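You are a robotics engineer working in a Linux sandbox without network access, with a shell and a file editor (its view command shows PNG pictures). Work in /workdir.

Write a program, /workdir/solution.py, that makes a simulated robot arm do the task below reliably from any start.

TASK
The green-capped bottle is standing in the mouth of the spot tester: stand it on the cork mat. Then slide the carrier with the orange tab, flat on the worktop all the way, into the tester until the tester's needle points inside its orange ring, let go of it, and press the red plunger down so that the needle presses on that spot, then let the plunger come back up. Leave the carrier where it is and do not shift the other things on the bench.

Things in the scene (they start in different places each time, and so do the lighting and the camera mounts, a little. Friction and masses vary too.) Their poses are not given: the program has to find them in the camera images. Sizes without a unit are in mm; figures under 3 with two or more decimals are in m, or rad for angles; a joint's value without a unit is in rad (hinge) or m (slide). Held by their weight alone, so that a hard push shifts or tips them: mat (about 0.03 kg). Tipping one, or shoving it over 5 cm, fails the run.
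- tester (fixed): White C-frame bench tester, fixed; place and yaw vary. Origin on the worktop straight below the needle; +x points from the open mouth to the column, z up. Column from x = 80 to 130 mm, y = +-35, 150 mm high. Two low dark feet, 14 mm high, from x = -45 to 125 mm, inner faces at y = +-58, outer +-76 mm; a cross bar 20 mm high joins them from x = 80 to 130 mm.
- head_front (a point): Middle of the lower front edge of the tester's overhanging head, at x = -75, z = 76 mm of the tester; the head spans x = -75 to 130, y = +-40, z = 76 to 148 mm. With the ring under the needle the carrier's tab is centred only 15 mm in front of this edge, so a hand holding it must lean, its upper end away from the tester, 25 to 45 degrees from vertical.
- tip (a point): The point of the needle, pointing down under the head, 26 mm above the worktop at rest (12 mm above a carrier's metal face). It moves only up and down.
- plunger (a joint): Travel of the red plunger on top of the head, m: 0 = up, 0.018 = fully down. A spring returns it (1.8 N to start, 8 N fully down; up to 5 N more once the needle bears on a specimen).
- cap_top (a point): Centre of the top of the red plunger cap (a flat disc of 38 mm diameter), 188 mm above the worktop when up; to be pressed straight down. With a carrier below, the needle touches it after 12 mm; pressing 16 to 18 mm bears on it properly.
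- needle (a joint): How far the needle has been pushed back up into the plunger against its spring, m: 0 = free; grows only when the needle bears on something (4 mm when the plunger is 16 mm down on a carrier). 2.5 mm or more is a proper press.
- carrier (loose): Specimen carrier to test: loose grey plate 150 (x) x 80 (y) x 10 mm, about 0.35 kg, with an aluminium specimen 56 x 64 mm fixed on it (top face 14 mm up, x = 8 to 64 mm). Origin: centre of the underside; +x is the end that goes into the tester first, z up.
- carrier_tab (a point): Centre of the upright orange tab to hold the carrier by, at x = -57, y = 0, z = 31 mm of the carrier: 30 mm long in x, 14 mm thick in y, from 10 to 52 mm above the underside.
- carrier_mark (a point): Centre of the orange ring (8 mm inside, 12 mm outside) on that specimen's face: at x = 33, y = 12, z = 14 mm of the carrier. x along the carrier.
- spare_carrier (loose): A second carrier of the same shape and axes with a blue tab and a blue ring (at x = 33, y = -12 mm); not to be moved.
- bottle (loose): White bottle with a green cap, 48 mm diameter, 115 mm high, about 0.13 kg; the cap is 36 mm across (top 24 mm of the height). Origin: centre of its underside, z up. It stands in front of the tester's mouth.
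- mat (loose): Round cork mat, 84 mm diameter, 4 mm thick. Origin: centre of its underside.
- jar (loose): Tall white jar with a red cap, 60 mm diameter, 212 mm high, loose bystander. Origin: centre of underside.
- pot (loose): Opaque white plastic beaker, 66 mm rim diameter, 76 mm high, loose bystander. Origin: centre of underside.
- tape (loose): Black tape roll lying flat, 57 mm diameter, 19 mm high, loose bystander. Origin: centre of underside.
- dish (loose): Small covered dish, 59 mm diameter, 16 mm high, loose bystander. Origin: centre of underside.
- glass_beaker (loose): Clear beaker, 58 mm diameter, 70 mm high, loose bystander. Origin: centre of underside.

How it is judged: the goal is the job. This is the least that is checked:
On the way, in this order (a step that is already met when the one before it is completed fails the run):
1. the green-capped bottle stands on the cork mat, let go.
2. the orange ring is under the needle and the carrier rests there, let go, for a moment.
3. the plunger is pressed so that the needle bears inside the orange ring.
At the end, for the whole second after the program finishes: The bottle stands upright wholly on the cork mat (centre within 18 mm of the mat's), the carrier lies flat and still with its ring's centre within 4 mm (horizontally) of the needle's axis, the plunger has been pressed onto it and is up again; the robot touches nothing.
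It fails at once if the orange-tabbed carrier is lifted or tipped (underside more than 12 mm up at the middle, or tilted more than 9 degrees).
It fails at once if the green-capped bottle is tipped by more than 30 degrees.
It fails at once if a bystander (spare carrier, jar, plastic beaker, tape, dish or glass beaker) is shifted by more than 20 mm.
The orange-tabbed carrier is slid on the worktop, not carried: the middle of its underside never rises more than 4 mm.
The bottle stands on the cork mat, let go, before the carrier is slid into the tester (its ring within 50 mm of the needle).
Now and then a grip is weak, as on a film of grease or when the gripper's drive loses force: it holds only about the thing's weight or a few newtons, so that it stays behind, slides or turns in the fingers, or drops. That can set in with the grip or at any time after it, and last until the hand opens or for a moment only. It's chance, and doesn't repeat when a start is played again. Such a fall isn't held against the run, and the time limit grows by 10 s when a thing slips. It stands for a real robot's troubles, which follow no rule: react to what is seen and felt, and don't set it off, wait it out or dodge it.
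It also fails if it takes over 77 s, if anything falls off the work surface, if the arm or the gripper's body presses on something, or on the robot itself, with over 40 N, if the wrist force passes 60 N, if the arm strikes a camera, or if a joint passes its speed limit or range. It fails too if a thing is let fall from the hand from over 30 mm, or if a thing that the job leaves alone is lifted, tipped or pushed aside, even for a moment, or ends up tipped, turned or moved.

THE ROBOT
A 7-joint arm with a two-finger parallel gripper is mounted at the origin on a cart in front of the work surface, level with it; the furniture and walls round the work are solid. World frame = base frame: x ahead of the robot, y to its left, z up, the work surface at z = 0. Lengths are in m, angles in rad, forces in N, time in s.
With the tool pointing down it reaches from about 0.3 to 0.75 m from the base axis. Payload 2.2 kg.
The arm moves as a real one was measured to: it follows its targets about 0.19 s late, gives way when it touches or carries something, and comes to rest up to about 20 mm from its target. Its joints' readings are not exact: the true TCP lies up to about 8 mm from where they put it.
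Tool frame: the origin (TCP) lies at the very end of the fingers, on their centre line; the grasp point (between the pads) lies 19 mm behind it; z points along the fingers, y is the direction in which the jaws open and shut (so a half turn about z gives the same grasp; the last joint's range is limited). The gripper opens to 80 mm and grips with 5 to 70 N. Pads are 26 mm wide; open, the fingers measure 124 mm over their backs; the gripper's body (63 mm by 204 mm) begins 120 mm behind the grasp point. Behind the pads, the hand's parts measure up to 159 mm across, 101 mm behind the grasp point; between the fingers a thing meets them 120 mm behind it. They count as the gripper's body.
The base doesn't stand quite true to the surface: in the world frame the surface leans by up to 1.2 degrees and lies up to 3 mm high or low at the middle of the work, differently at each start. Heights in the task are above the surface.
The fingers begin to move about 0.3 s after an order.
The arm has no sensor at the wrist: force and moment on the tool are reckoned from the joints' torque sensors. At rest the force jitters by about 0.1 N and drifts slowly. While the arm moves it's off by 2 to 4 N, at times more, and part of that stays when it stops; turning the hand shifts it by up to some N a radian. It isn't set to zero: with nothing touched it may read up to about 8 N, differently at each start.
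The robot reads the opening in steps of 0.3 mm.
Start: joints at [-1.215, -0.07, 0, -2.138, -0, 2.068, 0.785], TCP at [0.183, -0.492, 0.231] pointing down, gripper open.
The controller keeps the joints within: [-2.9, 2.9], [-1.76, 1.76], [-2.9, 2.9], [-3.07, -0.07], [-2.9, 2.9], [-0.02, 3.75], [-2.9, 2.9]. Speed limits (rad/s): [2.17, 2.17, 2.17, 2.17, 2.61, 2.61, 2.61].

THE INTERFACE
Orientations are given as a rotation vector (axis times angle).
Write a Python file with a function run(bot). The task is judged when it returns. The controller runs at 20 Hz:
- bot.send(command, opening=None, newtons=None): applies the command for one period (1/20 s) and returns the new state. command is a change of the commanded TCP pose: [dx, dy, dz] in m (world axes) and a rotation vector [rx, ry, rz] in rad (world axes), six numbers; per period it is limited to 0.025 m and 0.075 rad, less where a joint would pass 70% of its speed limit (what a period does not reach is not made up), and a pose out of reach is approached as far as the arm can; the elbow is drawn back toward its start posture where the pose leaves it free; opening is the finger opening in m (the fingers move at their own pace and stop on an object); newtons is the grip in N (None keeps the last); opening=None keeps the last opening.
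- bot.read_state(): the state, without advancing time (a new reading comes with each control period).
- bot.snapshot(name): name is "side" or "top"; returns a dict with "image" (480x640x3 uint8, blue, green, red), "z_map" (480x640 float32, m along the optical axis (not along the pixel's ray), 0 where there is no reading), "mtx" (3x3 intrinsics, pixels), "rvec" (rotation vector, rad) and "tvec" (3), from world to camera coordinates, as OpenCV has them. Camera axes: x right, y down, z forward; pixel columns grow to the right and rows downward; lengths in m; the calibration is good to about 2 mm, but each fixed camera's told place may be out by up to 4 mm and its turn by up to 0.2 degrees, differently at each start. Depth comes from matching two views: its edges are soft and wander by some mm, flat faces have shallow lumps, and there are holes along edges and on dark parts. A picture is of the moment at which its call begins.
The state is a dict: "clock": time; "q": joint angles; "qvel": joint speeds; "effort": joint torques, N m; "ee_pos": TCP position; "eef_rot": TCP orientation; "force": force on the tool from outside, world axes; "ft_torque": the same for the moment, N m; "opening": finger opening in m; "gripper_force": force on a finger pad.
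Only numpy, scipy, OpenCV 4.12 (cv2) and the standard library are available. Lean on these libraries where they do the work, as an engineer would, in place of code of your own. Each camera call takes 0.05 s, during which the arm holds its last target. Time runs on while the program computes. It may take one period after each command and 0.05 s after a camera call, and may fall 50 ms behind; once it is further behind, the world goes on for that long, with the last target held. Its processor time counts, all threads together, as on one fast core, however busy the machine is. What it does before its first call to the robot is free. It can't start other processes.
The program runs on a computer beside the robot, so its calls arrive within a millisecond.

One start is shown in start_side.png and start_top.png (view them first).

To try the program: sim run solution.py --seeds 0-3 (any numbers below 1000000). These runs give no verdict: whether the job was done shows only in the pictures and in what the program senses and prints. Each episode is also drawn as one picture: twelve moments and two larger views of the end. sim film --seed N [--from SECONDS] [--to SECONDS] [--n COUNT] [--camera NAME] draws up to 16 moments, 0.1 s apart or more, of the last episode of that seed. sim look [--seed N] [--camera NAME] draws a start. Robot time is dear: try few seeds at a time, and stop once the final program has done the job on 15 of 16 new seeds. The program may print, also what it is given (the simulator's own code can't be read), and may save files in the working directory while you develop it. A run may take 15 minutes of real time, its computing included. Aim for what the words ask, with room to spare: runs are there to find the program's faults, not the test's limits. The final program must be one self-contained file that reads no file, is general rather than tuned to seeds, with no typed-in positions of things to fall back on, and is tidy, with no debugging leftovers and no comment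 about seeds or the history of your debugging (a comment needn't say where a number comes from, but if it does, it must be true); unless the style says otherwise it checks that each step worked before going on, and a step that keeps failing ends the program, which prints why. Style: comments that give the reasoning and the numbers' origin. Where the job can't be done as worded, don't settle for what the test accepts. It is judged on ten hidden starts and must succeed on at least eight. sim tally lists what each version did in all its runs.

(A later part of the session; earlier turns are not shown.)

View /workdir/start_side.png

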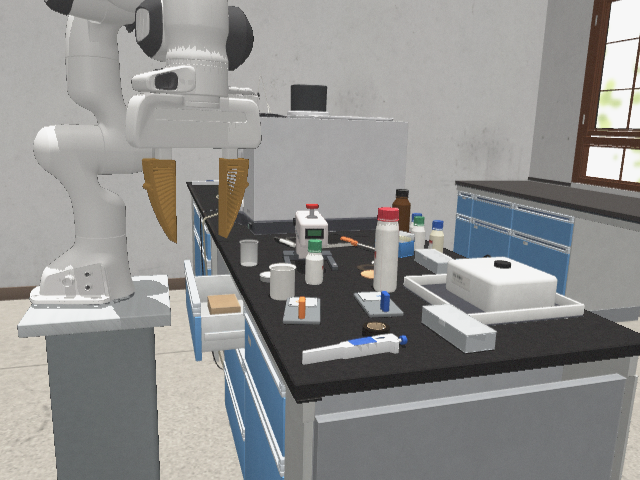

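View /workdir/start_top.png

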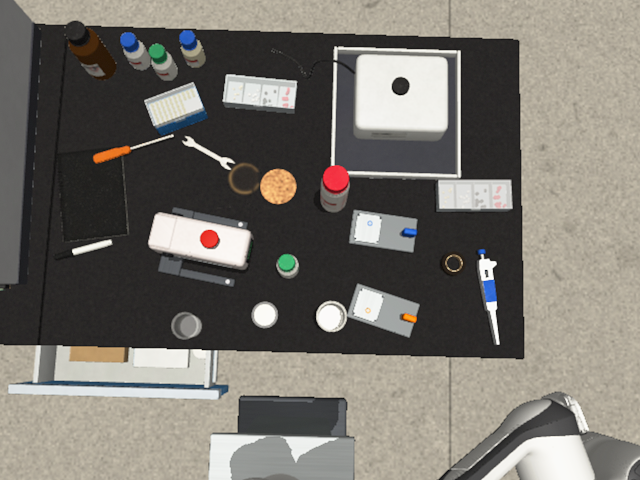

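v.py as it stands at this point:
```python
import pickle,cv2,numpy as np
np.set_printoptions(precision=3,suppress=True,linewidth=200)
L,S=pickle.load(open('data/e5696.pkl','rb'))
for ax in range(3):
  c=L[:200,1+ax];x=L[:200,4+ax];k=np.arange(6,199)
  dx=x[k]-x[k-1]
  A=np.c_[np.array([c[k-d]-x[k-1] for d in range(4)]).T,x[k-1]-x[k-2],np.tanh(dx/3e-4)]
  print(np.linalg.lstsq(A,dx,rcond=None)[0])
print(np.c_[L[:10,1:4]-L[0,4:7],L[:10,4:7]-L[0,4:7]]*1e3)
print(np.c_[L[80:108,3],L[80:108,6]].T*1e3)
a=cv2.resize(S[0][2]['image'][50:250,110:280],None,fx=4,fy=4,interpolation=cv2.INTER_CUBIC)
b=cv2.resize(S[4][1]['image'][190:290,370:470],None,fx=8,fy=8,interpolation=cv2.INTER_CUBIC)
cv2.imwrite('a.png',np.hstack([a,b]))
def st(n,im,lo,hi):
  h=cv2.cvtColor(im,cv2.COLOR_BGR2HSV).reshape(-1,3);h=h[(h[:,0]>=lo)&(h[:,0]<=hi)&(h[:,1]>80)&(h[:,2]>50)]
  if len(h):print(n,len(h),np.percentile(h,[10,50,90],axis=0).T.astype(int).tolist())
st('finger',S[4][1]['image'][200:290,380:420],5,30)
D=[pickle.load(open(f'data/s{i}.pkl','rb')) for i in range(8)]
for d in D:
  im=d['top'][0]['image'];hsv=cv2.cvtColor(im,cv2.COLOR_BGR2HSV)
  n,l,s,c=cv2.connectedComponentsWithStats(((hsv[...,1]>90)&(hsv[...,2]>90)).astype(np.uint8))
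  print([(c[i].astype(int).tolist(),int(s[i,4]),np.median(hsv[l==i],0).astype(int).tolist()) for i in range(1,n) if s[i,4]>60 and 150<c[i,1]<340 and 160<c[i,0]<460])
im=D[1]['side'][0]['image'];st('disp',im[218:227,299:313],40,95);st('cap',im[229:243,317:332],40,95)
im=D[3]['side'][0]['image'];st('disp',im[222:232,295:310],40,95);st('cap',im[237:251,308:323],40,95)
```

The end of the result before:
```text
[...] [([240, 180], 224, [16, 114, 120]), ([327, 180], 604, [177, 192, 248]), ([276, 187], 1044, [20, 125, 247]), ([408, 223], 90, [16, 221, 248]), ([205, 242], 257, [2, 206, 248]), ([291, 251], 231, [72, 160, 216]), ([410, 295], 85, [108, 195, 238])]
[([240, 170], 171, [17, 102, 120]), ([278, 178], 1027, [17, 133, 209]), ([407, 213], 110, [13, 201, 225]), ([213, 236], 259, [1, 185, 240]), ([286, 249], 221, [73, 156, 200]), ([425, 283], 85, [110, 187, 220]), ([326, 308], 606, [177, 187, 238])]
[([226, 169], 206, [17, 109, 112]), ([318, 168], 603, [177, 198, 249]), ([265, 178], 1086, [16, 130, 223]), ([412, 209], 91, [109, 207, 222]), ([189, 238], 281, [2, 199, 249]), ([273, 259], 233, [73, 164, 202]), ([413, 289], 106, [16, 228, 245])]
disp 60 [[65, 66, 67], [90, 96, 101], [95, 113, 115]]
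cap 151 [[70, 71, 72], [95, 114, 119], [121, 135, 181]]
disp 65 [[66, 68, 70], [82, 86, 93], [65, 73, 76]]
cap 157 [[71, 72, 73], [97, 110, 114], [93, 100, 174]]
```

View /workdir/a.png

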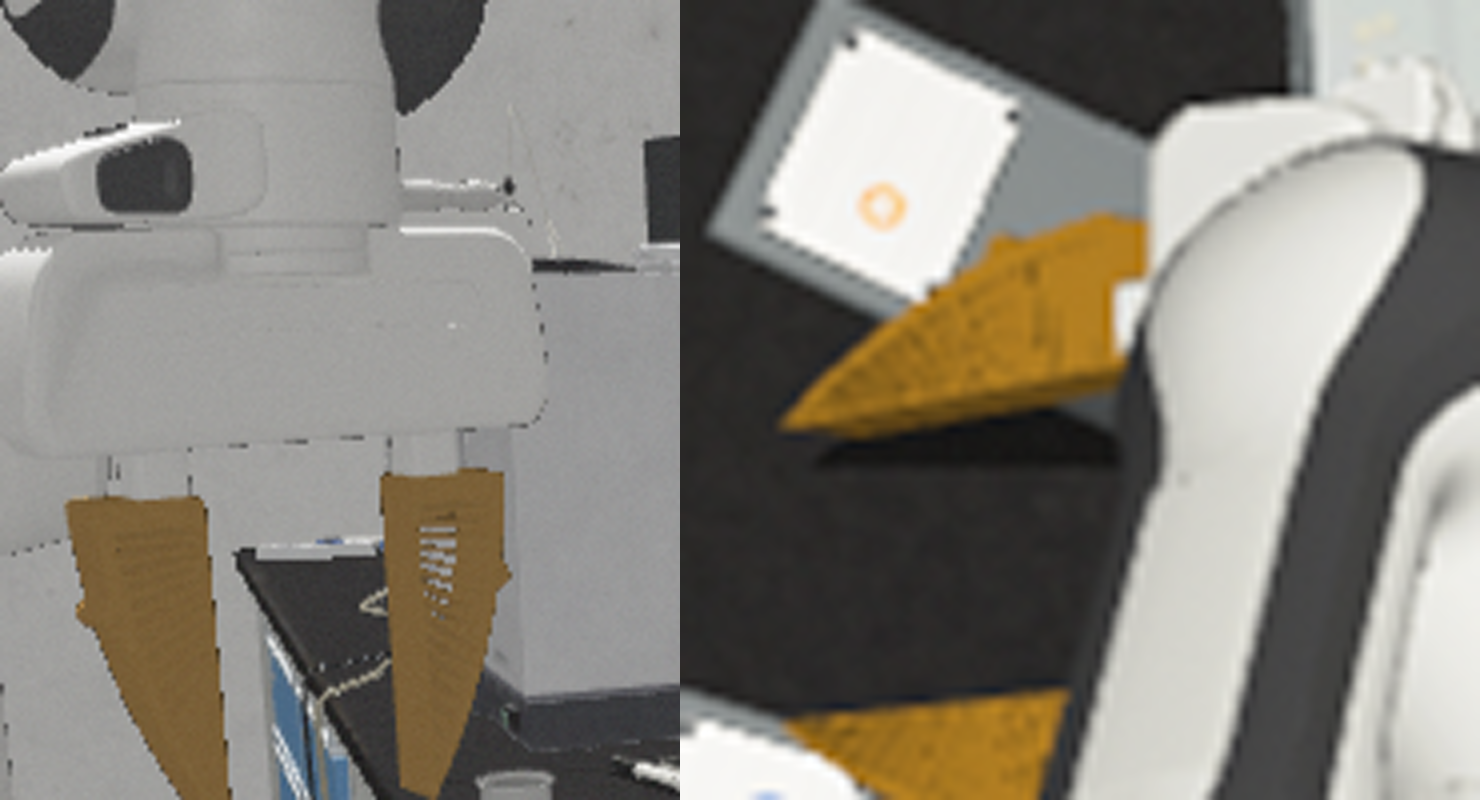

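```bash
cd /workdir; cat > p1.py <<'E'
"""Spot tester: bottle onto the mat, carrier under the needle, plunger pressed.

The top camera's depth is too lumpy for a 4 mm goal, so it only gives the
worktop's plane and rough obstacle heights.  Things are located in the colour
picture, at the heights that the task lists.  Needle and carrier are measured
with the same camera, a few centimetres apart, so its mounting error cancels.

Everything is in metres and radians, in the "bench frame": the base frame
tilted and raised so that the worktop is exactly z = 0.  A "pose" is
(x, y, yaw) on the worktop.
"""
import itertools
from collections import deque

import cv2
import numpy as np
from scipy import ndimage, optimize, sparse
from scipy.sparse.csgraph import dijkstra
from scipy.spatial.transform import Rotation

# ---- Sizes from the task description; boxes are (x range, y range, z range).
HEAD = ((-0.075, 0.130), (-0.040, 0.040), (0.076, 0.148))
COLUMN = ((0.080, 0.130), (-0.035, 0.035), (0.0, 0.150))
CROSS_BAR = ((0.080, 0.130), (-0.076, 0.076), (0.0, 0.020))
FEET = (((-0.045, 0.125), (0.058, 0.076), (0.0, 0.014)),
        ((-0.045, 0.125), (-0.076, -0.058), (0.0, 0.014)))
PLUNGER = ((-0.019, 0.019), (-0.019, 0.019), (0.148, 0.188))
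PLUNGER_TOP, PLUNGER_DIAMETER, PLUNGER_TRAVEL = 0.188, 0.038, 0.018
PLATE = ((-0.075, 0.075), (-0.040, 0.040), (0.0, 0.010))
SPECIMEN = ((0.008, 0.064), (-0.032, 0.032), (0.010, 0.014))
PLATE_TOP, TAB_X, TAB_THICKNESS, TAB_TOP = 0.010, -0.057, 0.014, 0.052
RING = np.array([0.033, 0.012, 0.014])
BOTTLE_DIAMETER, BOTTLE_TOP, CAP_DIAMETER, CAP_MIDDLE = 0.048, 0.115, 0.036, 0.103
MAT_DIAMETER, MAT_TOP = 0.084, 0.004
JAR_DIAMETER, JAR_TOP = 0.060, 0.212
BEAKER_TOP = 0.076
FULLY_OPEN, PAD_HALF_WIDTH, GRASP_DEPTH = 0.080, 0.013, 0.019
PERIOD, ARM_LAG = 0.05, 0.19

# ---- Colours as (hue from, hue to, least saturation, least value), OpenCV HSV:
# read off the camera pictures and widened to allow for the lighting.
RED = (170, 6, 130, 70)
GREEN = (60, 85, 80, 50)
ORANGE = (8, 19, 165, 90)
CORK = (10, 27, 80, 70)
FINGER = (15, 25, 140, 55)

UP = np.array([0.0, 0.0, 1.0])


class Failure(Exception):
    """A step did not work, and trying it again did not help."""


# ================================================================== geometry

def wrap(angle):
    return (angle + np.pi) % (2 * np.pi) - np.pi


def place(pose, points):
    """Points (M, 3) of a thing standing at pose (..., 3) -> bench points (..., M, 3)."""
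    x, y, yaw = np.moveaxis(np.asarray(pose, float)[..., None], -2, 0)
    px, py, pz = np.atleast_2d(points).T
    c, s = np.cos(yaw), np.sin(yaw)
    return np.stack(np.broadcast_arrays(x + c * px - s * py, y + s * px + c * py, pz), -1)


def compose(a, b):
    """Pose b, given in the frame of pose a, as a pose on the bench."""
    return np.r_[place(a, [b[0], b[1], 0.0])[0, :2], a[2] + b[2]]


def relative(a, b):
    """Bench pose b as seen from pose a; undoes compose."""
    shift = place([0.0, 0.0, -a[2]], [b[0] - a[0], b[1] - a[1], 0.0])[0]
    return np.r_[shift[:2], wrap(b[2] - a[2])]


def grid(*axes):
    return np.stack(np.meshgrid(*axes, indexing="ij"), -1).reshape(-1, len(axes))


def outline(box, step, inset=0.0):
    """Points round a box's top face, `inset` short of the corners, and their outward normals."""
    points, normals = [], []
    for axis, side in itertools.product((0, 1), (0, 1)):
        low, high = box[1 - axis]
        for along in np.linspace(low + inset, high - inset, int((high - low) / step) + 2):
            point = np.array([along, along, box[2][1]])
            point[axis] = box[axis][side]
            points.append(point)
            normals.append(np.eye(3)[axis] * (2 * side - 1))
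    return np.array(points), np.array(normals)


def hand_rotation(yaw, lean=0.0):
    """Fingers down and `lean` forward along heading `yaw`, jaws opening across it.

    Of the two half turns this is the one with the tool's x pointing backward,
    which is nearer to the start posture for a heading into the tester.
    """
    return Rotation.from_euler("ZYX", [yaw + np.pi, lean, np.pi])


# ================================================================ perception

class View:
    """Snapshots of one camera, averaged against noise, with the camera in the bench frame."""

    def __init__(self, shots, bench):
        tilt, origin = bench
        to_camera = Rotation.from_rotvec(np.ravel(shots[0]["rvec"]))
        self.rotation = (to_camera * tilt).as_matrix()
        self.eye = -self.rotation.T @ (to_camera.apply(origin) + np.ravel(shots[0]["tvec"]))
        self.mtx = np.asarray(shots[0]["mtx"], float)
        image = sum(s["image"].astype(np.float32) for s in shots) / len(shots)
        self.grey = cv2.cvtColor(image, cv2.COLOR_BGR2GRAY)
        self.hsv = cv2.cvtColor(cv2.convertScaleAbs(image), cv2.COLOR_BGR2HSV)
        readings = sum((s["z_map"] > 0).astype(np.float32) for s in shots)
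        self.depth = sum(s["z_map"] for s in shots) / np.maximum(readings, 1)

    def project(self, points):
        """Pixels and depths of bench points."""
        p = (points - self.eye) @ (self.mtx @ self.rotation).T
        return p[..., :2] / p[..., 2:], p[..., 2]

    def rays(self, pixels):
        """Bench directions of pixels, scaled to one metre of depth."""
        pixels = np.asarray(pixels, float)
        back = np.linalg.inv(self.mtx @ self.rotation)
        return pixels @ back[:, :2].T + back[:, 2]

    def at_height(self, pixels, z):
        rays = self.rays(pixels)
        return self.eye + rays * (z - self.eye[2]) / rays[..., 2:]

    def cloud(self, pixels):
        """Bench points of those pixels that have a depth reading."""
        depth = self.depth[pixels[:, 1], pixels[:, 0]]
        return (self.eye + self.rays(pixels) * depth[:, None])[depth > 0]

    def sample(self, image, points, order=1):
        pixels = self.project(points)[0]
        return ndimage.map_coordinates(image, [pixels[..., 1], pixels[..., 0]], order=order)

    def mask(self, colour):
        first, last, saturation, value = colour
        spans = [(first, last)] if first <= last else [(first, 180), (0, last)]
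        return sum(cv2.inRange(self.hsv, (a, saturation, value), (b, 255, 255)) for a, b in spans)

    def diameter(self, pixels, z):
        """Diameter of the disc at height z that covers as many pixels as these."""
        depth = self.project(self.at_height(pixels.mean(0), z))[1]
        return 2 * np.sqrt(len(pixels) / np.pi) * depth / self.mtx[0, 0]


def pixels_of(mask):
    return np.argwhere(mask)[:, ::-1]


def blobs(mask, least):
    """The pixels of each connected patch that has at least `least` of them."""
    _, labels, stats, _ = cv2.connectedComponentsWithStats(mask.astype(np.uint8))
    return [pixels_of(labels[v:v + h, u:u + w] == i) + (u, v)
            for i, (u, v, w, h, area) in enumerate(stats) if i and area >= least]


def find_bench(shots):
    """The worktop's plane, as (tilt, origin) of the bench frame in the base frame."""
    view = View(shots, (Rotation.identity(), np.zeros(3)))
    points = view.cloud(pixels_of(view.grey[::4, ::4] < 80) * 4)  # the worktop is black
    # A lean of 1.2 degrees plus depth noise keeps it within 25 mm of z = 0.
    points = points[(abs(points[:, 2]) < 0.025) & (points[:, 0] > 0.3)
                    & (np.hypot(points[:, 0], points[:, 1]) < 0.9)]
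    design = np.c_[points[:, :2], np.ones(len(points))]
    a, b, c = optimize.least_squares(lambda p: design @ p - points[:, 2], np.zeros(3),
                                     lambda p: design.copy(), loss="cauchy", f_scale=0.003).x
    return Rotation.from_rotvec([b, -a, 0.0]), c * UP


def find_caps(view, colour, diameter, top, middle):
    """Places (x, y) of the round caps of this colour, size and height.

    The patch shows a cap's top and its side, so its centroid belongs to the
    height of the cap's middle.
    """
    found = []
    for pixels in blobs(view.mask(colour), 60):
        heights = view.cloud(pixels)[:, 2]
        if (len(heights) and abs(np.median(heights) - top) < 0.025
                and 0.8 < view.diameter(pixels, middle) / diameter < 1.25):
            found.append(view.at_height(pixels.mean(0), middle)[:2])
    return found


def find_bottle(view, near):
    """The upright green-capped bottle within 15 cm of `near` (another stands at the back)."""
    found = [p for p in find_caps(view, GREEN, CAP_DIAMETER, BOTTLE_TOP, CAP_MIDDLE)
             if np.linalg.norm(p - near) < 0.15]
    if not found:
        raise Failure("no upright green-capped bottle is to be seen")
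    return min(found, key=lambda p: np.linalg.norm(p - near))


def find_mat(view):
    # Closing fills the cork's grain; opening with a 55 mm disc removes the
    # ring stain, which has the same colour and may touch the mat.
    mask = cv2.morphologyEx(view.mask(CORK), cv2.MORPH_CLOSE, np.ones((3, 3), np.uint8))
    disc = cv2.getStructuringElement(cv2.MORPH_ELLIPSE, (25, 25))
    for pixels in blobs(cv2.morphologyEx(mask, cv2.MORPH_OPEN, disc), 400):
        if (0.85 < view.diameter(pixels, MAT_TOP) / MAT_DIAMETER < 1.15
                and abs(np.median(view.cloud(pixels)[:, 2]) - MAT_TOP) < 0.012):
            return view.at_height(pixels.mean(0), MAT_TOP)[:2]
    raise Failure("the cork mat is not to be seen")


class EdgeModel:
    """The top edges of boxes that are lighter than their surroundings, fitted to a picture."""

    def __init__(self, *boxes):
        parts = [outline(box, 0.005, inset=0.004) for box in boxes]
        self.points = np.vstack([points for points, _ in parts])
        self.normals = np.vstack([normals for _, normals in parts])

    def contrast(self, view, poses):
        """Relative step in brightness across each edge point.

        Relative, so that shadows do not matter; capped, so that many fair
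        edges outweigh a few glaring ones.
        """
        inside = view.sample(view.grey, place(poses, self.points - 0.002 * self.normals))
        outside = view.sample(view.grey, place(poses, self.points + 0.002 * self.normals))
        return np.clip((inside - outside) / (inside + outside + 10), 0.0, 0.25)

    def visible(self, view, pose):
        """Which edge points have neither something tall nor something coloured over them."""
        seen = np.ones(len(self.points), bool)
        for shift in (-0.004, 0.0, 0.004):
            points = place(pose, self.points + shift * self.normals)
            depth = view.sample(view.depth, points, order=0)
            seen &= (depth == 0) | (depth > view.project(points)[1] - 0.06)
            seen &= view.sample(view.hsv[..., 1], points, order=0) < 90
        return seen

    def best(self, view, poses, use=slice(None)):
        """The pose with the clearest edges, and its score."""
        scores = self.contrast(view, poses)[:, use].sum(1)
        return poses[scores.argmax()], scores.max()

    def refine(self, view, pose, use):
        """Sub-pixel fit from a pose good to 3 mm; also tells which points agree with it."""
        # +-4 mm is half the distance from the plate's edge to the specimen's.
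        steps = np.arange(-0.004, 0.0041, 0.0005)
        middles = (steps[1:] + steps[:-1]) / 2
        across = (self.points[:, None] + steps[:, None] * self.normals[:, None]).reshape(-1, 3)
        jacobian = np.c_[self.normals[:, :2], np.cross(self.points, self.normals)[:, 2]]
        for tolerance in (0.004, 0.003, 0.002, 0.0015):
            profile = view.sample(view.grey, place(pose, across)).reshape(-1, len(steps))
            fall = -np.diff(profile, axis=1)
            peak = np.maximum(fall - 0.4 * fall.max(1, keepdims=True), 1e-9)
            offset = peak @ middles / peak.sum(1)
            sharp = use & (fall.max(1) > 0.03 * profile.mean(1))
            weight = sharp * np.maximum(1 - (offset / tolerance) ** 2, 0.0) ** 2  # Tukey
            weighted = jacobian.T * weight
            # The damping leaves alone any direction that no visible edge pins down.
            damping = np.diag([0.3, 0.3, 0.001])
            pose = compose(pose, np.linalg.solve(weighted @ jacobian + damping, weighted @ offset))
        return pose, weight > 0.3


TESTER_EDGES = EdgeModel(HEAD, *FEET)
CARRIER_EDGES = EdgeModel(PLATE, SPECIMEN)


def behind_head(view, tester, points):
    """Which points the tester's head hides, with 2.5 pixels to spare for blur."""
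    hull = cv2.convexHull(view.project(place(tester, grid(*HEAD)))[0].astype(np.float32))
    return np.array([cv2.pointPolygonTest(hull, tuple(pixel), True) > -2.5
                     for pixel in view.project(points)[0]])


def find_tester(view):
    """The red cap marks the needle's axis; the long feet give the yaw."""
    caps = find_caps(view, RED, PLUNGER_DIAMETER, PLUNGER_TOP, PLUNGER_TOP - 0.005)
    if not caps:
        raise Failure("the tester's red plunger is not to be seen")
    turns = np.radians(np.arange(-180.0, 180.0))
    rough, _ = max((TESTER_EDGES.best(view, grid([x], [y], turns)) for x, y in caps),
                   key=lambda fit: fit[1])
    use = ~behind_head(view, rough, place(rough, TESTER_EDGES.points))
    pose, agree = TESTER_EDGES.refine(view, rough, use)
    if agree.sum() < 25:
        raise Failure("the tester's feet are not to be seen")
    print('DBG tester', relative(pose, rough) * 1e3, agree.sum(), use.sum())
    # Cap and feet are independent measures of the place: take their mean.
    return np.r_[(pose[:2] + rough[:2]) / 2, pose[2]]


def track_carrier(view, tester, guess):
    """The carrier's pose within 24 mm lengthwise of a guess, or None if too little shows."""
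    model = CARRIER_EDGES

    def showing(pose):
        return model.visible(view, pose) & ~behind_head(view, tester, place(pose, model.points))

    # Search lengthwise, then sideways and turned about the tab, then lengthwise again.
    lengthwise = grid(np.arange(-0.024, 0.0241, 0.0015), [0.0], [0.0])
    sideways = grid([0.0], np.arange(-0.006, 0.0061, 0.0015), np.arange(-0.08, 0.081, 0.02))
    sideways[:, 1] -= TAB_X * sideways[:, 2]
    pose = guess
    for shifts in (lengthwise, sideways, lengthwise):
        shifts = shifts[np.argsort(abs(shifts).sum(1))]  # a tie goes to the smallest shift
        poses = place(pose, shifts) + pose[2] * UP
        pose, _ = model.best(view, poses, showing(pose))
    pose, agree = model.refine(view, pose, showing(pose))
    ends = model.normals[:, 0] != 0
    print('DBG track', (agree & ends).sum(), (agree & ~ends).sum(), showing(pose).sum())
    # Four points on the ends fix it lengthwise, six on the sides fix the rest.
    return pose if (agree & ends).sum() >= 4 and (agree & ~ends).sum() >= 6 else None


def find_carrier(view, tester):
    """The orange patch of a tab's size that has a carrier's outline round it."""
    fits = []
    for pixels in blobs(view.mask(ORANGE), 35):
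        if view.diameter(pixels, TAB_TOP) < 0.040:
            x, y, _ = view.at_height(pixels.mean(0), 0.036)  # top and side: a bit above its middle
            about_tab = grid([x], [y], tester[2] + np.radians(np.arange(-180.0, 180.0, 2.0)))
            poses = np.c_[place(about_tab, [-TAB_X, 0.0, 0.0])[:, 0, :2], about_tab[:, 2]]
            if np.hypot(x - tester[0], y - tester[1]) < 0.17:
                # Its nose is between the feet: only the yaws that fit there are possible.
                poses = poses[abs(poses[:, 2] - tester[2]) < 0.2]
            fits.append(CARRIER_EDGES.best(view, poses))
    for guess, _ in sorted(fits, key=lambda fit: -fit[1]):
        pose = track_carrier(view, tester, guess)
        if pose is not None:
            return pose
    raise Failure("the carrier with the orange tab is not to be seen")


# ================================================================== planning

class Obstacles:
    """Horizontal distance to the nearest thing, in layers of height above the worktop."""

    CELL, LAYER, LAYERS = 0.003, 0.012, 21
    CORNER, SHAPE = np.array([0.15, -0.65]), (250, 400)  # covers the arm's reach ahead
    HEADROOM = 0.008  # the stated error of the TCP

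    def __init__(self, view, tester, gone):
        """`gone`: point sets that span the things which are to be left out of the map."""
        boxes = [(place(tester, grid(*box)), box[2])
                 for box in (HEAD, COLUMN, CROSS_BAR, PLUNGER, *FEET)]
        jars = [(cylinder(xy, JAR_DIAMETER, JAR_TOP), (0.0, JAR_TOP))
                for xy in find_caps(view, RED, JAR_DIAMETER, JAR_TOP, JAR_TOP - 0.012)]
        # The tester and the jar are passed closely, so they go in with their exact shapes.
        self.height = self.height_map(view, gone + [points for points, _ in boxes + jars])
        self.distance = np.empty((self.LAYERS,) + self.SHAPE, np.float32)
        for layer in range(self.LAYERS):
            floor = layer * self.LAYER
            solid = (self.height > floor).astype(np.uint8)
            for points, (bottom, top) in boxes + jars:
                if bottom - self.LAYER - 2 * self.HEADROOM < floor < top:
                    fill_hull(solid, self.cells(points)[:, ::-1])
            outside, inside = (cv2.distanceTransform(m, cv2.DIST_L2, cv2.DIST_MASK_PRECISE)
                               for m in (1 - solid, solid))
            self.distance[layer] = np.minimum(outside - np.maximum(inside - 1, 0), 100) * self.CELL

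    def cells(self, points):
        return (points[..., :2] - self.CORNER) / self.CELL

    def height_map(self, view, known):
        """Heights of all that is raised or is not worktop-black, bar the `known` things."""
        skip = np.zeros(view.grey.shape, np.uint8)
        for points in known:
            fill_hull(skip, view.project(points)[0])
        gap = cv2.distanceTransform(1 - skip, cv2.DIST_L2, 3)
        # Depth edges smear over some 6 pixels, colour edges over 2.
        raised = view.cloud(pixels_of(gap > 6))
        raised = raised[(raised[:, 2] > 0.009) & (raised[:, 2] < JAR_TOP + 0.01)]
        # Depth reads thin walls too low, so heights are rounded up to the listed
        # things: the tape and the dish (under 20 mm), or else the beakers.
        raised[:, 2] = np.where(raised[:, 2] < 0.028, 0.02, np.maximum(raised[:, 2], BEAKER_TOP))
        light = pixels_of((gap > 2) & (view.grey > 90) & (view.hsv[..., 1] < 60))
        flat = view.at_height(light, PLATE_TOP)
        on_bench = view.depth[light[:, 1], light[:, 0]] < view.project(flat)[1] + 0.03
        points = np.vstack([raised, flat[on_bench]])
        cells = np.rint(self.cells(points)).astype(int)
        inside = ((cells >= 0) & (cells < self.SHAPE)).all(1)
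        height = np.zeros(self.SHAPE)
        np.maximum.at(height, tuple(cells[inside].T), points[inside, 2])
        # Specks of under 1 cm2 are depth noise.
        labels, _ = ndimage.label(height > 0, np.ones((3, 3)))
        return height * (np.bincount(labels.ravel())[labels] > 11)

    def distances(self, poses, body, order=1):
        """Clearance of each of a body's points (M, 3) at each pose (N, 3)."""
        layer = np.clip((body[:, 2] - self.HEADROOM) // self.LAYER, 0, self.LAYERS - 1)
        cells = self.cells(place(poses, body))
        where = np.broadcast_arrays(layer, cells[..., 0], cells[..., 1])
        return ndimage.map_coordinates(self.distance, where, float, order, mode="nearest")

    def danger(self, poses, body, order=1):
        """A cost of 1 for a point with 20 mm of room; it grows e-fold with every 7 mm less."""
        return np.exp((0.020 - self.distances(poses, body, order)) / 0.007).sum(-1)

    def plan(self, body, start, goal, yaws):
        """A roomy path of poses from start to goal, and its least clearance.

        An end given as (x, y) alone may take any of `yaws`.  Dijkstra on a
        coarse lattice picks the way round things; the path is then relaxed
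        like an elastic band.
        """
        ends = np.array([start[:2], goal[:2]])
        axes = [np.arange(low - 0.09, high + 0.09, 0.015)
                for low, high in zip(ends.min(0), ends.max(0))] + [yaws]
        nodes = grid(*axes)
        scale = np.array([1.0, 1.0, 0.1])  # a turn moves the body's ends by 0.1 m a radian
        cost = 1 + self.danger(nodes, body, order=0)
        index = np.arange(len(nodes)).reshape([len(axis) for axis in axes])
        padded = np.pad(index, 1, constant_values=-1)
        around = np.lib.stride_tricks.sliding_window_view(padded, (3, 3, 3)).reshape(-1, 27)
        tails, slots = np.nonzero(around > index.reshape(-1, 1))
        heads = around[tails, slots]
        lengths = np.linalg.norm((nodes[heads] - nodes[tails]) * scale, axis=1)
        graph = sparse.csr_matrix((lengths * (cost[heads] + cost[tails]), (tails, heads)),
                                  shape=(len(nodes),) * 2)

        def pose_of(end):
            if len(end) == 3:
                return np.asarray(end)
            poses = grid([end[0]], [end[1]], yaws)
            return poses[np.argmin(self.danger(poses, body) + (yaws - yaws.mean()) ** 2)]

        start, goal = pose_of(start), pose_of(goal)
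        node, last = (np.linalg.norm((nodes - end) * scale, axis=1).argmin() for end in (start, goal))
        _, onward = dijkstra(graph, directed=False, indices=last, return_predecessors=True)
        route = [start]
        while node != last and onward[node] != last:
            node = onward[node]
            route.append(nodes[node])
        band = resample(np.array(route + [goal]) * scale, 40)
        spacing = max(np.linalg.norm(band[1] - band[0]), 0.001)

        def energy(inner):
            band[1:-1] = inner.reshape(-1, 3) * spacing
            stretch, bend = np.diff(band, 1, 0) / spacing, np.diff(band, 2, 0) / spacing
            nudges = np.vstack([np.zeros(3), np.eye(3), -np.eye(3)])[:, None] * 0.001
            danger = self.danger((band + nudges) / scale, body)
            slope = (danger[1:4] - danger[4:]).T * spacing / 0.002
            slope -= 2 * np.diff(np.pad(stretch, ((1, 1), (0, 0))), 1, 0)
            slope += 40 * np.diff(np.pad(bend, ((2, 2), (0, 0))), 2, 0)
            total = danger[0].sum() + (stretch ** 2).sum() + 20 * (bend ** 2).sum()
            return total, slope[1:-1].ravel()

        relaxed = optimize.minimize(energy, band[1:-1].ravel() / spacing, jac=True,
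                                    method="L-BFGS-B", options={"maxfun": 50})
        band[1:-1] = relaxed.x.reshape(-1, 3) * spacing
        path = resample(band, 80) / scale
        return path, self.distances(path, body).min()


def fill_hull(image, corners):
    cv2.fillConvexPoly(image, cv2.convexHull(np.rint(corners * 16).astype(np.int32)), 1, shift=4)


def resample(points, count):
    """`count` evenly spaced points along a polyline."""
    run = np.r_[0.0, np.cumsum(np.linalg.norm(np.diff(points, axis=0), axis=1))]
    return np.column_stack([np.interp(np.linspace(0, run[-1], count), run, c) for c in points.T])


def cylinder(xy, diameter, top, bottom=0.0):
    """Points on both rims of an upright cylinder."""
    angle, z = grid(np.linspace(0, 2 * np.pi, 12, endpoint=False), [bottom, top]).T
    return np.c_[xy[0] + diameter / 2 * np.cos(angle), xy[1] + diameter / 2 * np.sin(angle), z]


def hand_points(tcp, lean, opening):
    """Points on the outside of the hand at heading 0, as far up as anything stands."""
    # Cross-sections as (distance behind the TCP, half thickness, half width).  The
    # fingers and the body's face are from the task; the body's height and the
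    # wrist are estimated from the side camera's pictures.
    jaw = opening / 2
    sections = [(0.0, 0.013, jaw + 0.004), (0.04, 0.013, jaw + 0.022), (0.08, 0.015, jaw + 0.033),
                (0.12, 0.017, jaw + 0.040), (0.139, 0.0315, 0.102), (0.175, 0.0315, 0.102),
                (0.21, 0.0315, 0.102), (0.24, 0.07, 0.09)]
    points = np.vstack([outline(((-x, x), (-y, y), (-back, -back)), 0.035)[0]
                        for back, x, y in sections])
    points = hand_rotation(0.0, lean).apply(np.unique(points, axis=0)) + tcp
    return points[points[:, 2] < JAR_TOP + 0.03]

E
cat > t1.py <<'E'
from p1 import *
import pickle,time,glob
np.set_printoptions(precision=3,suppress=True,linewidth=200)
ims=[]
for i in range(8):
    d=pickle.load(open(f'data/s{i}.pkl','rb'));t=time.process_time()
    b=find_bench(d['top']);v=View(d['top'],b);T=find_tester(v);C=find_carrier(v,T);m=find_mat(v);B=find_bottle(v,compose(T,[-.13,0,0])[:2])
    print(i,b[0].as_rotvec(True),b[1],'T',T,'C',C,'m',m,'B',relative(T,np.r_[B,0]),time.process_time()-t)
    r=place(C,RING)[0];px=v.project(r)[0];u0,v0=np.rint(px).astype(int);w=v.hsv[v0-4:v0+5,u0-4:u0+5,1].astype(float);w=np.maximum(w-np.median(w)-8,0);c=np.array(ndimage.center_of_mass(w))[::-1]+[u0-4,v0-4]
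    print('  ring err',(v.at_height(c,.014)-r)*1e3)
    t=time.process_time()
    O=Obstacles(v,T,[cylinder(B,.048,.115),place(C,grid(*PLATE)),place(C,grid((-.072,-.042),(-.007,.007),(0,.052)))]);print('  obst',time.process_time()-t)
    G=compose(T,[-.033,-.012,0])
    for lean in np.radians([27,38,32]):
      tcp=np.array([TAB_X+.019*np.sin(lean),0,.021]);t=time.process_time()
      body=np.vstack([outline(PLATE,.015)[0],hand_points(tcp,lean,.03)])
      P,cl=O.plan(body,C,G,T[2]+np.radians(np.arange(-48,49,8)))
      R=hand_rotation(C[2],lean);z=R.apply(UP);a=place(C,tcp)[0]-.317*z-[0,0,.333];al=a@z;dist=np.hypot(al,np.sqrt(a@a-al*al)-.088)
      print('  lean %.0f clear %.1f hand %.1f reach %.3f t %.2f'%(np.degrees(lean),cl*1e3,O.distances(P,hand_points(tcp,lean,.03)).min()*1e3,dist,time.process_time()-t),len(body))
    im=cv2.applyColorMap(np.clip((O.distance[0]<=0)*60+O.height*1500,0,255).astype(np.uint8),cv2.COLORMAP_TURBO);im=cv2.resize(im,None,fx=2,fy=2,interpolation=0)
    for p in P[::8].tolist()+[P[-1]]:
      cv2.polylines(im,[cv2.convexHull((O.cells(place(p,grid(*PLATE)))[:,::-1]*2).astype(np.int32))],1,(255,255,255))
    for h in (.015,.033):
      body=np.vstack([cylinder([0,0],.048,.09+h,h),hand_points([0,0,.04+h],0,.08)])
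      P,cl=O.plan(body,B,m,np.radians(np.arange(90,200,10)));print('  bottle',h,cl,np.degrees(P[[0,-1],2]))
      cv2.polylines(im,[(O.cells(P)[:,::-1]*2).astype(np.int32)],0,(0,255,0) if h<.02 else (255,0,255))
    ims.append(im[::-1,::-1][20:430,60:720])
cv2.imwrite('a.png',np.vstack([np.hstack(ims[i:i+2]) for i in range(0,8,2)]))
E
OMP_NUM_THREADS=1 python3 t1.py
```

View /workdir/a.png

```text
DBG tester [-0.542 -0.798 10.823] 94 123
DBG track 55 87 149
0 [ 0.64  -0.113  0.   ] [-0. -0. -0.] T [0.553 0.144 1.368] C [ 0.643 -0.254  1.12 ] m [0.709 0.033] B [-0.151  0.019 -1.368] 0.043823889999999976
  ring err [ 0.42  -0.525  0.   ]
  obst 0.09134442000000004
  lean 27 clear 4.9 hand 24.2 reach 0.616 t 0.16 131
  lean 38 clear 4.9 hand 23.9 reach 0.629 t 0.15 133
  lean 32 clear 4.9 hand 24.6 reach 0.622 t 0.14 131
  bottle 0.015 0.03647230182129369 [100. 110.]
  bottle 0.033 0.03647230182129369 [100. 110.]
DBG tester [-0.334  0.126  1.264] 88 119
DBG track 46 88 151
1 [0.093 0.806 0.   ] [0.    0.    0.012] T [0.543 0.181 1.709] C [ 0.447 -0.248  1.605] m [0.382 0.224] B [-0.165 -0.004 -1.709] 0.038771639999999996
  ring err [ 0.033 -0.047  0.   ]
  obst 0.08054953000000009
  lean 27 clear -6.0 hand -6.0 reach 0.549 t 0.16 131
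  lean 38 clear -23.0 hand -23.0 reach 0.590 t 0.15 133
  lean 32 clear -14.9 hand -14.9 reach 0.568 t 0.15 131
  bottle 0.015 0.00035931746110421834 [130. 140.]
  bottle 0.033 0.03149050594829472 [130. 140.]
DBG tester [-0.851 -1.372 -0.794] 75 123
DBG track 55 88 149
2 [ 0.876 -0.514  0.   ] [-0.    -0.    -0.001] T [0.541 0.146 1.397] C [ 0.628 -0.223  1.253] m [0.711 0.041] B [-0.157  0.01  -1.397] 0.03775011999999989
  ring err [ 0.303 -0.326  0.   ]
  obst 0.07884658
  lean 27 clear -21.0 hand -21.0 reach 0.611 t 0.14 131
  lean 38 clear -21.7 hand -21.7 reach 0.630 t 0.14 133
  lean 32 clear -16.3 hand -16.3 reach 0.619 t 0.14 131
  bottle 0.015 0.02444209903141497 [ 90. 140.]
  bottle 0.033 0.02444209903141497 [ 90. 140.]
DBG tester [-0.979 -0.977 11.534] 88 121
DBG track 43 63 149
3 [ 0.173 -1.318  0.   ] [-0.    -0.    -0.014] T [0.533 0.138 1.577] C [ 0.625 -0.232  1.582] m [0.386 0.241] B [-0.172 -0.005 -1.577] 0.03768064000000004
  ring err [ 0.144 -0.205  0.   ]
  obst 0.0774706300000001
  lean 27 clear 6.2 hand 8.4 reach 0.673 t 0.15 131
  lean 38 clear 0.1 hand 0.1 reach 0.705 t 0.15 133
  lean 32 clear 4.4 hand 4.4 reach 0.687 t 0.15 131
  bottle 0.015 -0.0023829273042960657 [150. 140.]
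  bottle 0.033 0.0261824196797253 [150. 140.]
DBG tester [-0.572 -0.746  4.951] 91 123
DBG track 52 71 150
4 [-0.189  0.664  0.   ] [0.    0.    0.004] T [0.555 0.157 1.391] C [ 0.456 -0.229  1.548] m [0.386 0.221] B [-0.156 -0.007 -1.391] 0.03645574000000007
  ring err [0.058 0.173 0.   ]
  obst 0.07405649999999975
  lean 27 clear 4.9 hand 12.6 reach 0.534 t 0.17 131
  lean 38 clear 4.8 hand 8.3 reach 0.572 t 0.15 133
  lean 32 clear 4.9 hand 7.6 reach 0.551 t 0.15 131
  bottle 0.015 0.002211155470120789 [110. 140.]
  bottle 0.033 0.02481963768388257 [110. 140.]
DBG tester [-0.572 -1.118 19.278] 73 119
DBG track 52 77 149
5 [ 0.964 -0.118  0.   ] [-0.    -0.    -0.003] T [0.554 0.17  1.464] C [ 0.624 -0.211  1.328] m [0.709 0.035] B [-0.173 -0.008 -1.464] 0.03880672000000018
  ring err [-0.053 -0.019  0.   ]
  obst 0.08115527999999994
  lean 27 clear 4.8 hand 14.1 reach 0.615 t 0.14 131
  lean 38 clear 3.2 hand 3.2 reach 0.636 t 0.14 133
  lean 32 clear 4.8 hand 7.7 reach 0.624 t 0.14 131
  bottle 0.015 0.03613660220975472 [120. 110.]
  bottle 0.033 0.03613660220975472 [120. 110.]
DBG tester [-0.871 -1.405 14.902] 37 121
DBG track 46 74 150
6 [0.128 0.582 0.   ] [0.    0.    0.014] T [0.546 0.145 1.504] C [ 0.611 -0.212  1.882] m [0.711 0.031] B [-0.145  0.005 -1.504] 0.03768187000000012
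  ring err [-0.044 -0.224  0.   ]
  obst 0.07781325000000017
  lean 27 clear 4.7 hand 15.1 reach 0.695 t 0.14 131
  lean 38 clear 4.7 hand 5.7 reach 0.738 t 0.14 133
  lean 32 clear 4.7 hand 10.3 reach 0.715 t 0.14 131
  bottle 0.015 0.02975190305958459 [ 90. 130.]
  bottle 0.033 0.02975190305958459 [ 90. 130.]
DBG tester [-1.314 -1.033 -0.297] 78 123
DBG track 49 85 150
7 [ 0.964 -1.008  0.   ] [-0.    -0.    -0.005] T [0.55  0.175 1.449] C [ 0.46  -0.233  1.372] m [0.708 0.034] B [-0.166  0.017 -1.449] 0.038566630000000046
  ring err [0.174 0.121 0.   ]
  obst 0.07283875999999978
  lean 27 clear 4.9 hand 26.3 reach 0.512 t 0.16 131
  lean 38 clear 4.9 hand 18.5 reach 0.544 t 0.15 133
  lean 32 clear 4.9 hand 21.5 reach 0.526 t 0.15 131
  bottle 0.015 0.034502592826807676 [120. 110.]
  bottle 0.033 0.034502592826807676 [120. 110.]
```

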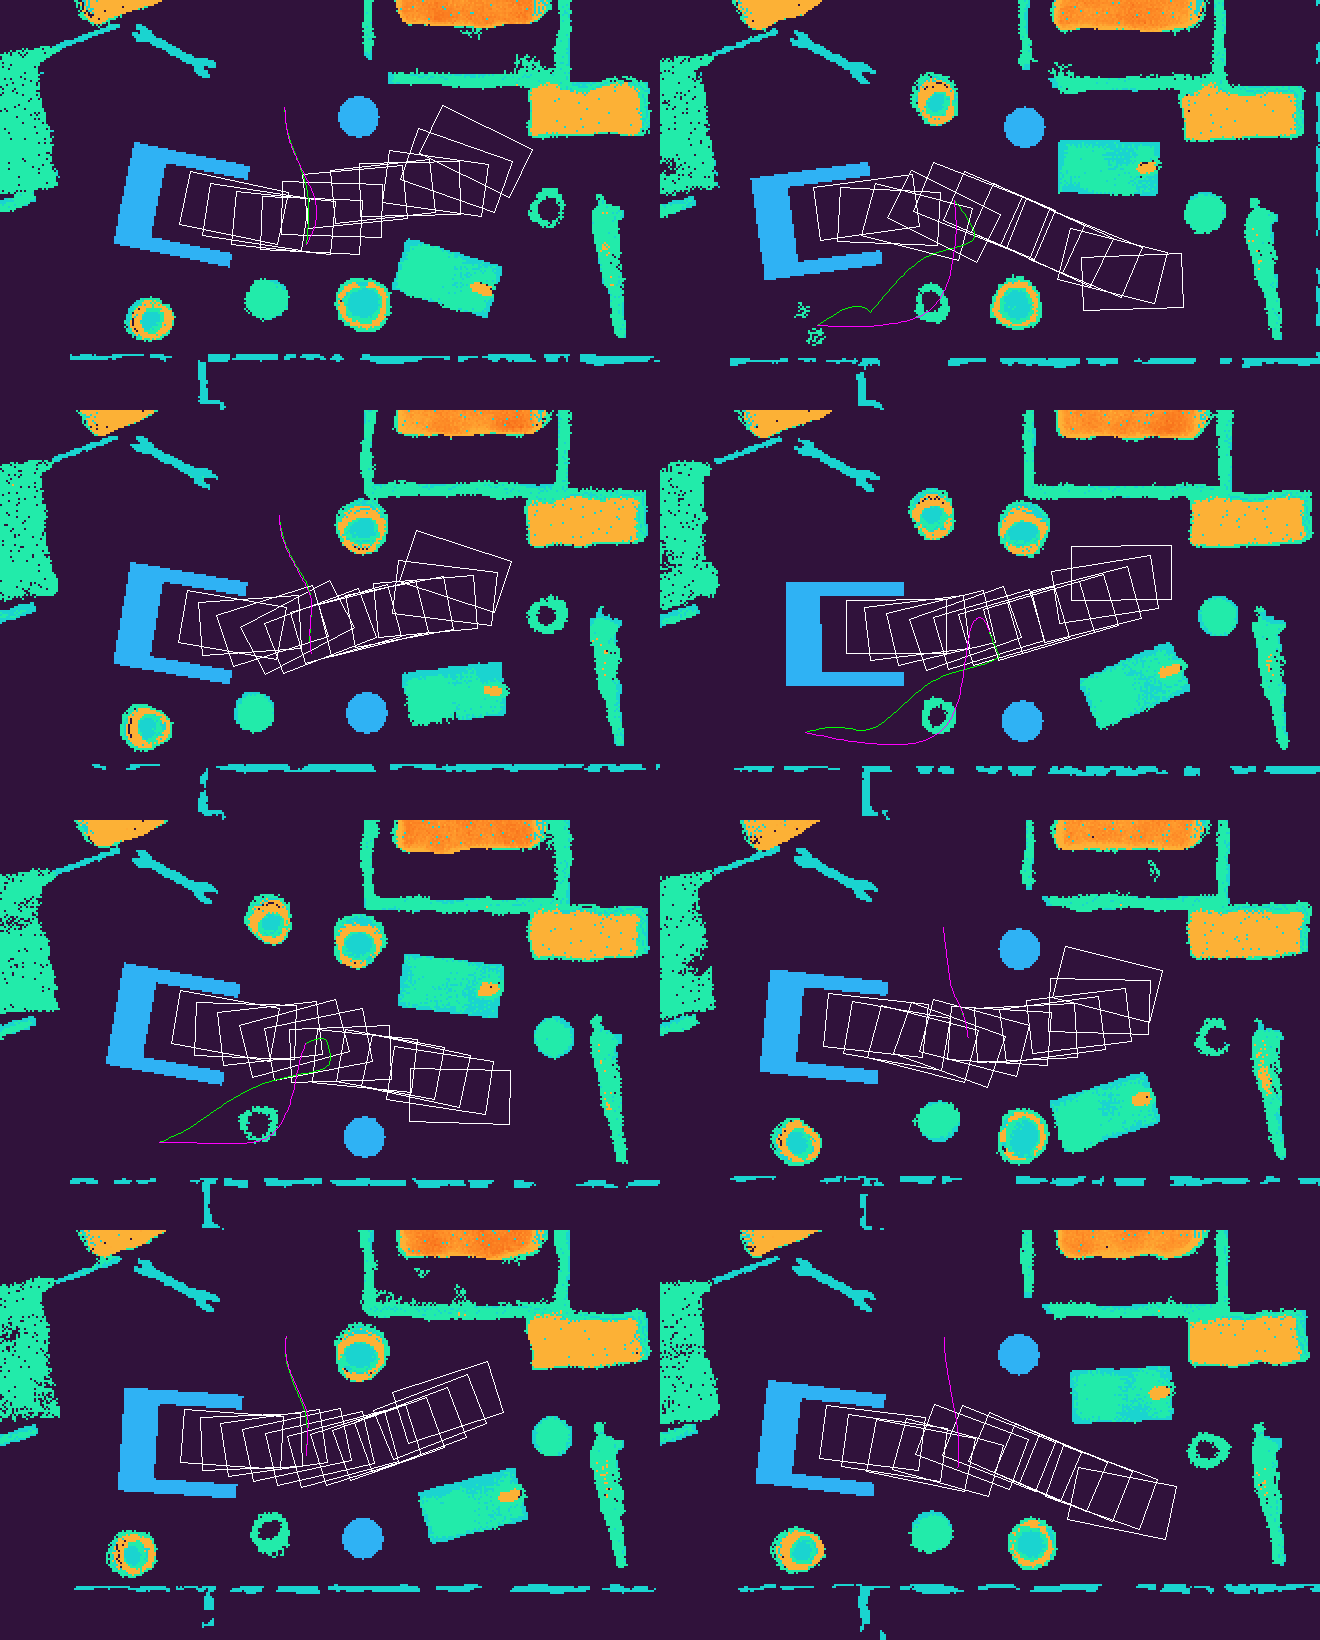

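```bash
cd /workdir; cat > v.py <<'E'
from p1 import *
import pickle
L,S=pickle.load(open('data/e5696.pkl','rb'))
b=(Rotation.identity(),np.zeros(3));A=[]
for i in (0,1,2,4,6):
  s=S[i][0];R=Rotation.from_rotvec(s['eef_rot'])
  for c in(1,2):
    v=View([S[i][c]],b);g=cv2.morphologyEx(v.depth,cv2.MORPH_GRADIENT,np.ones((3,3)))
    P=v.cloud(pixels_of(g<.025));Q=R.inv().apply(P-s['ee_pos']);A.append(Q[(abs(Q[:,:2])<.16).all(1)&(P[:,2]>.1)&(np.hypot(P[:,0]-.69,P[:,1]+.08)>.045)])
A=np.vstack(A);T=[]
for d in np.arange(.12,.36,.02):
  im=np.zeros((330,330,3),np.uint8)
  for k in range(15,330,50):im[k]=60;im[:,k]=60
  Q=A[(-A[:,2]>d)&(-A[:,2]<d+.02)];im[(Q[:,0]*1000+165).astype(int),(Q[:,1]*1000+165).astype(int)]=255
  cv2.putText(im,'%.2f x down y right'%d,(5,12),0,.5,(0,255,255));T.append(im)
cv2.imwrite('a.png',np.vstack([np.hstack(T[i:i+4]) for i in (0,4,8)]))
E
python3 v.py
```

View /workdir/a.png

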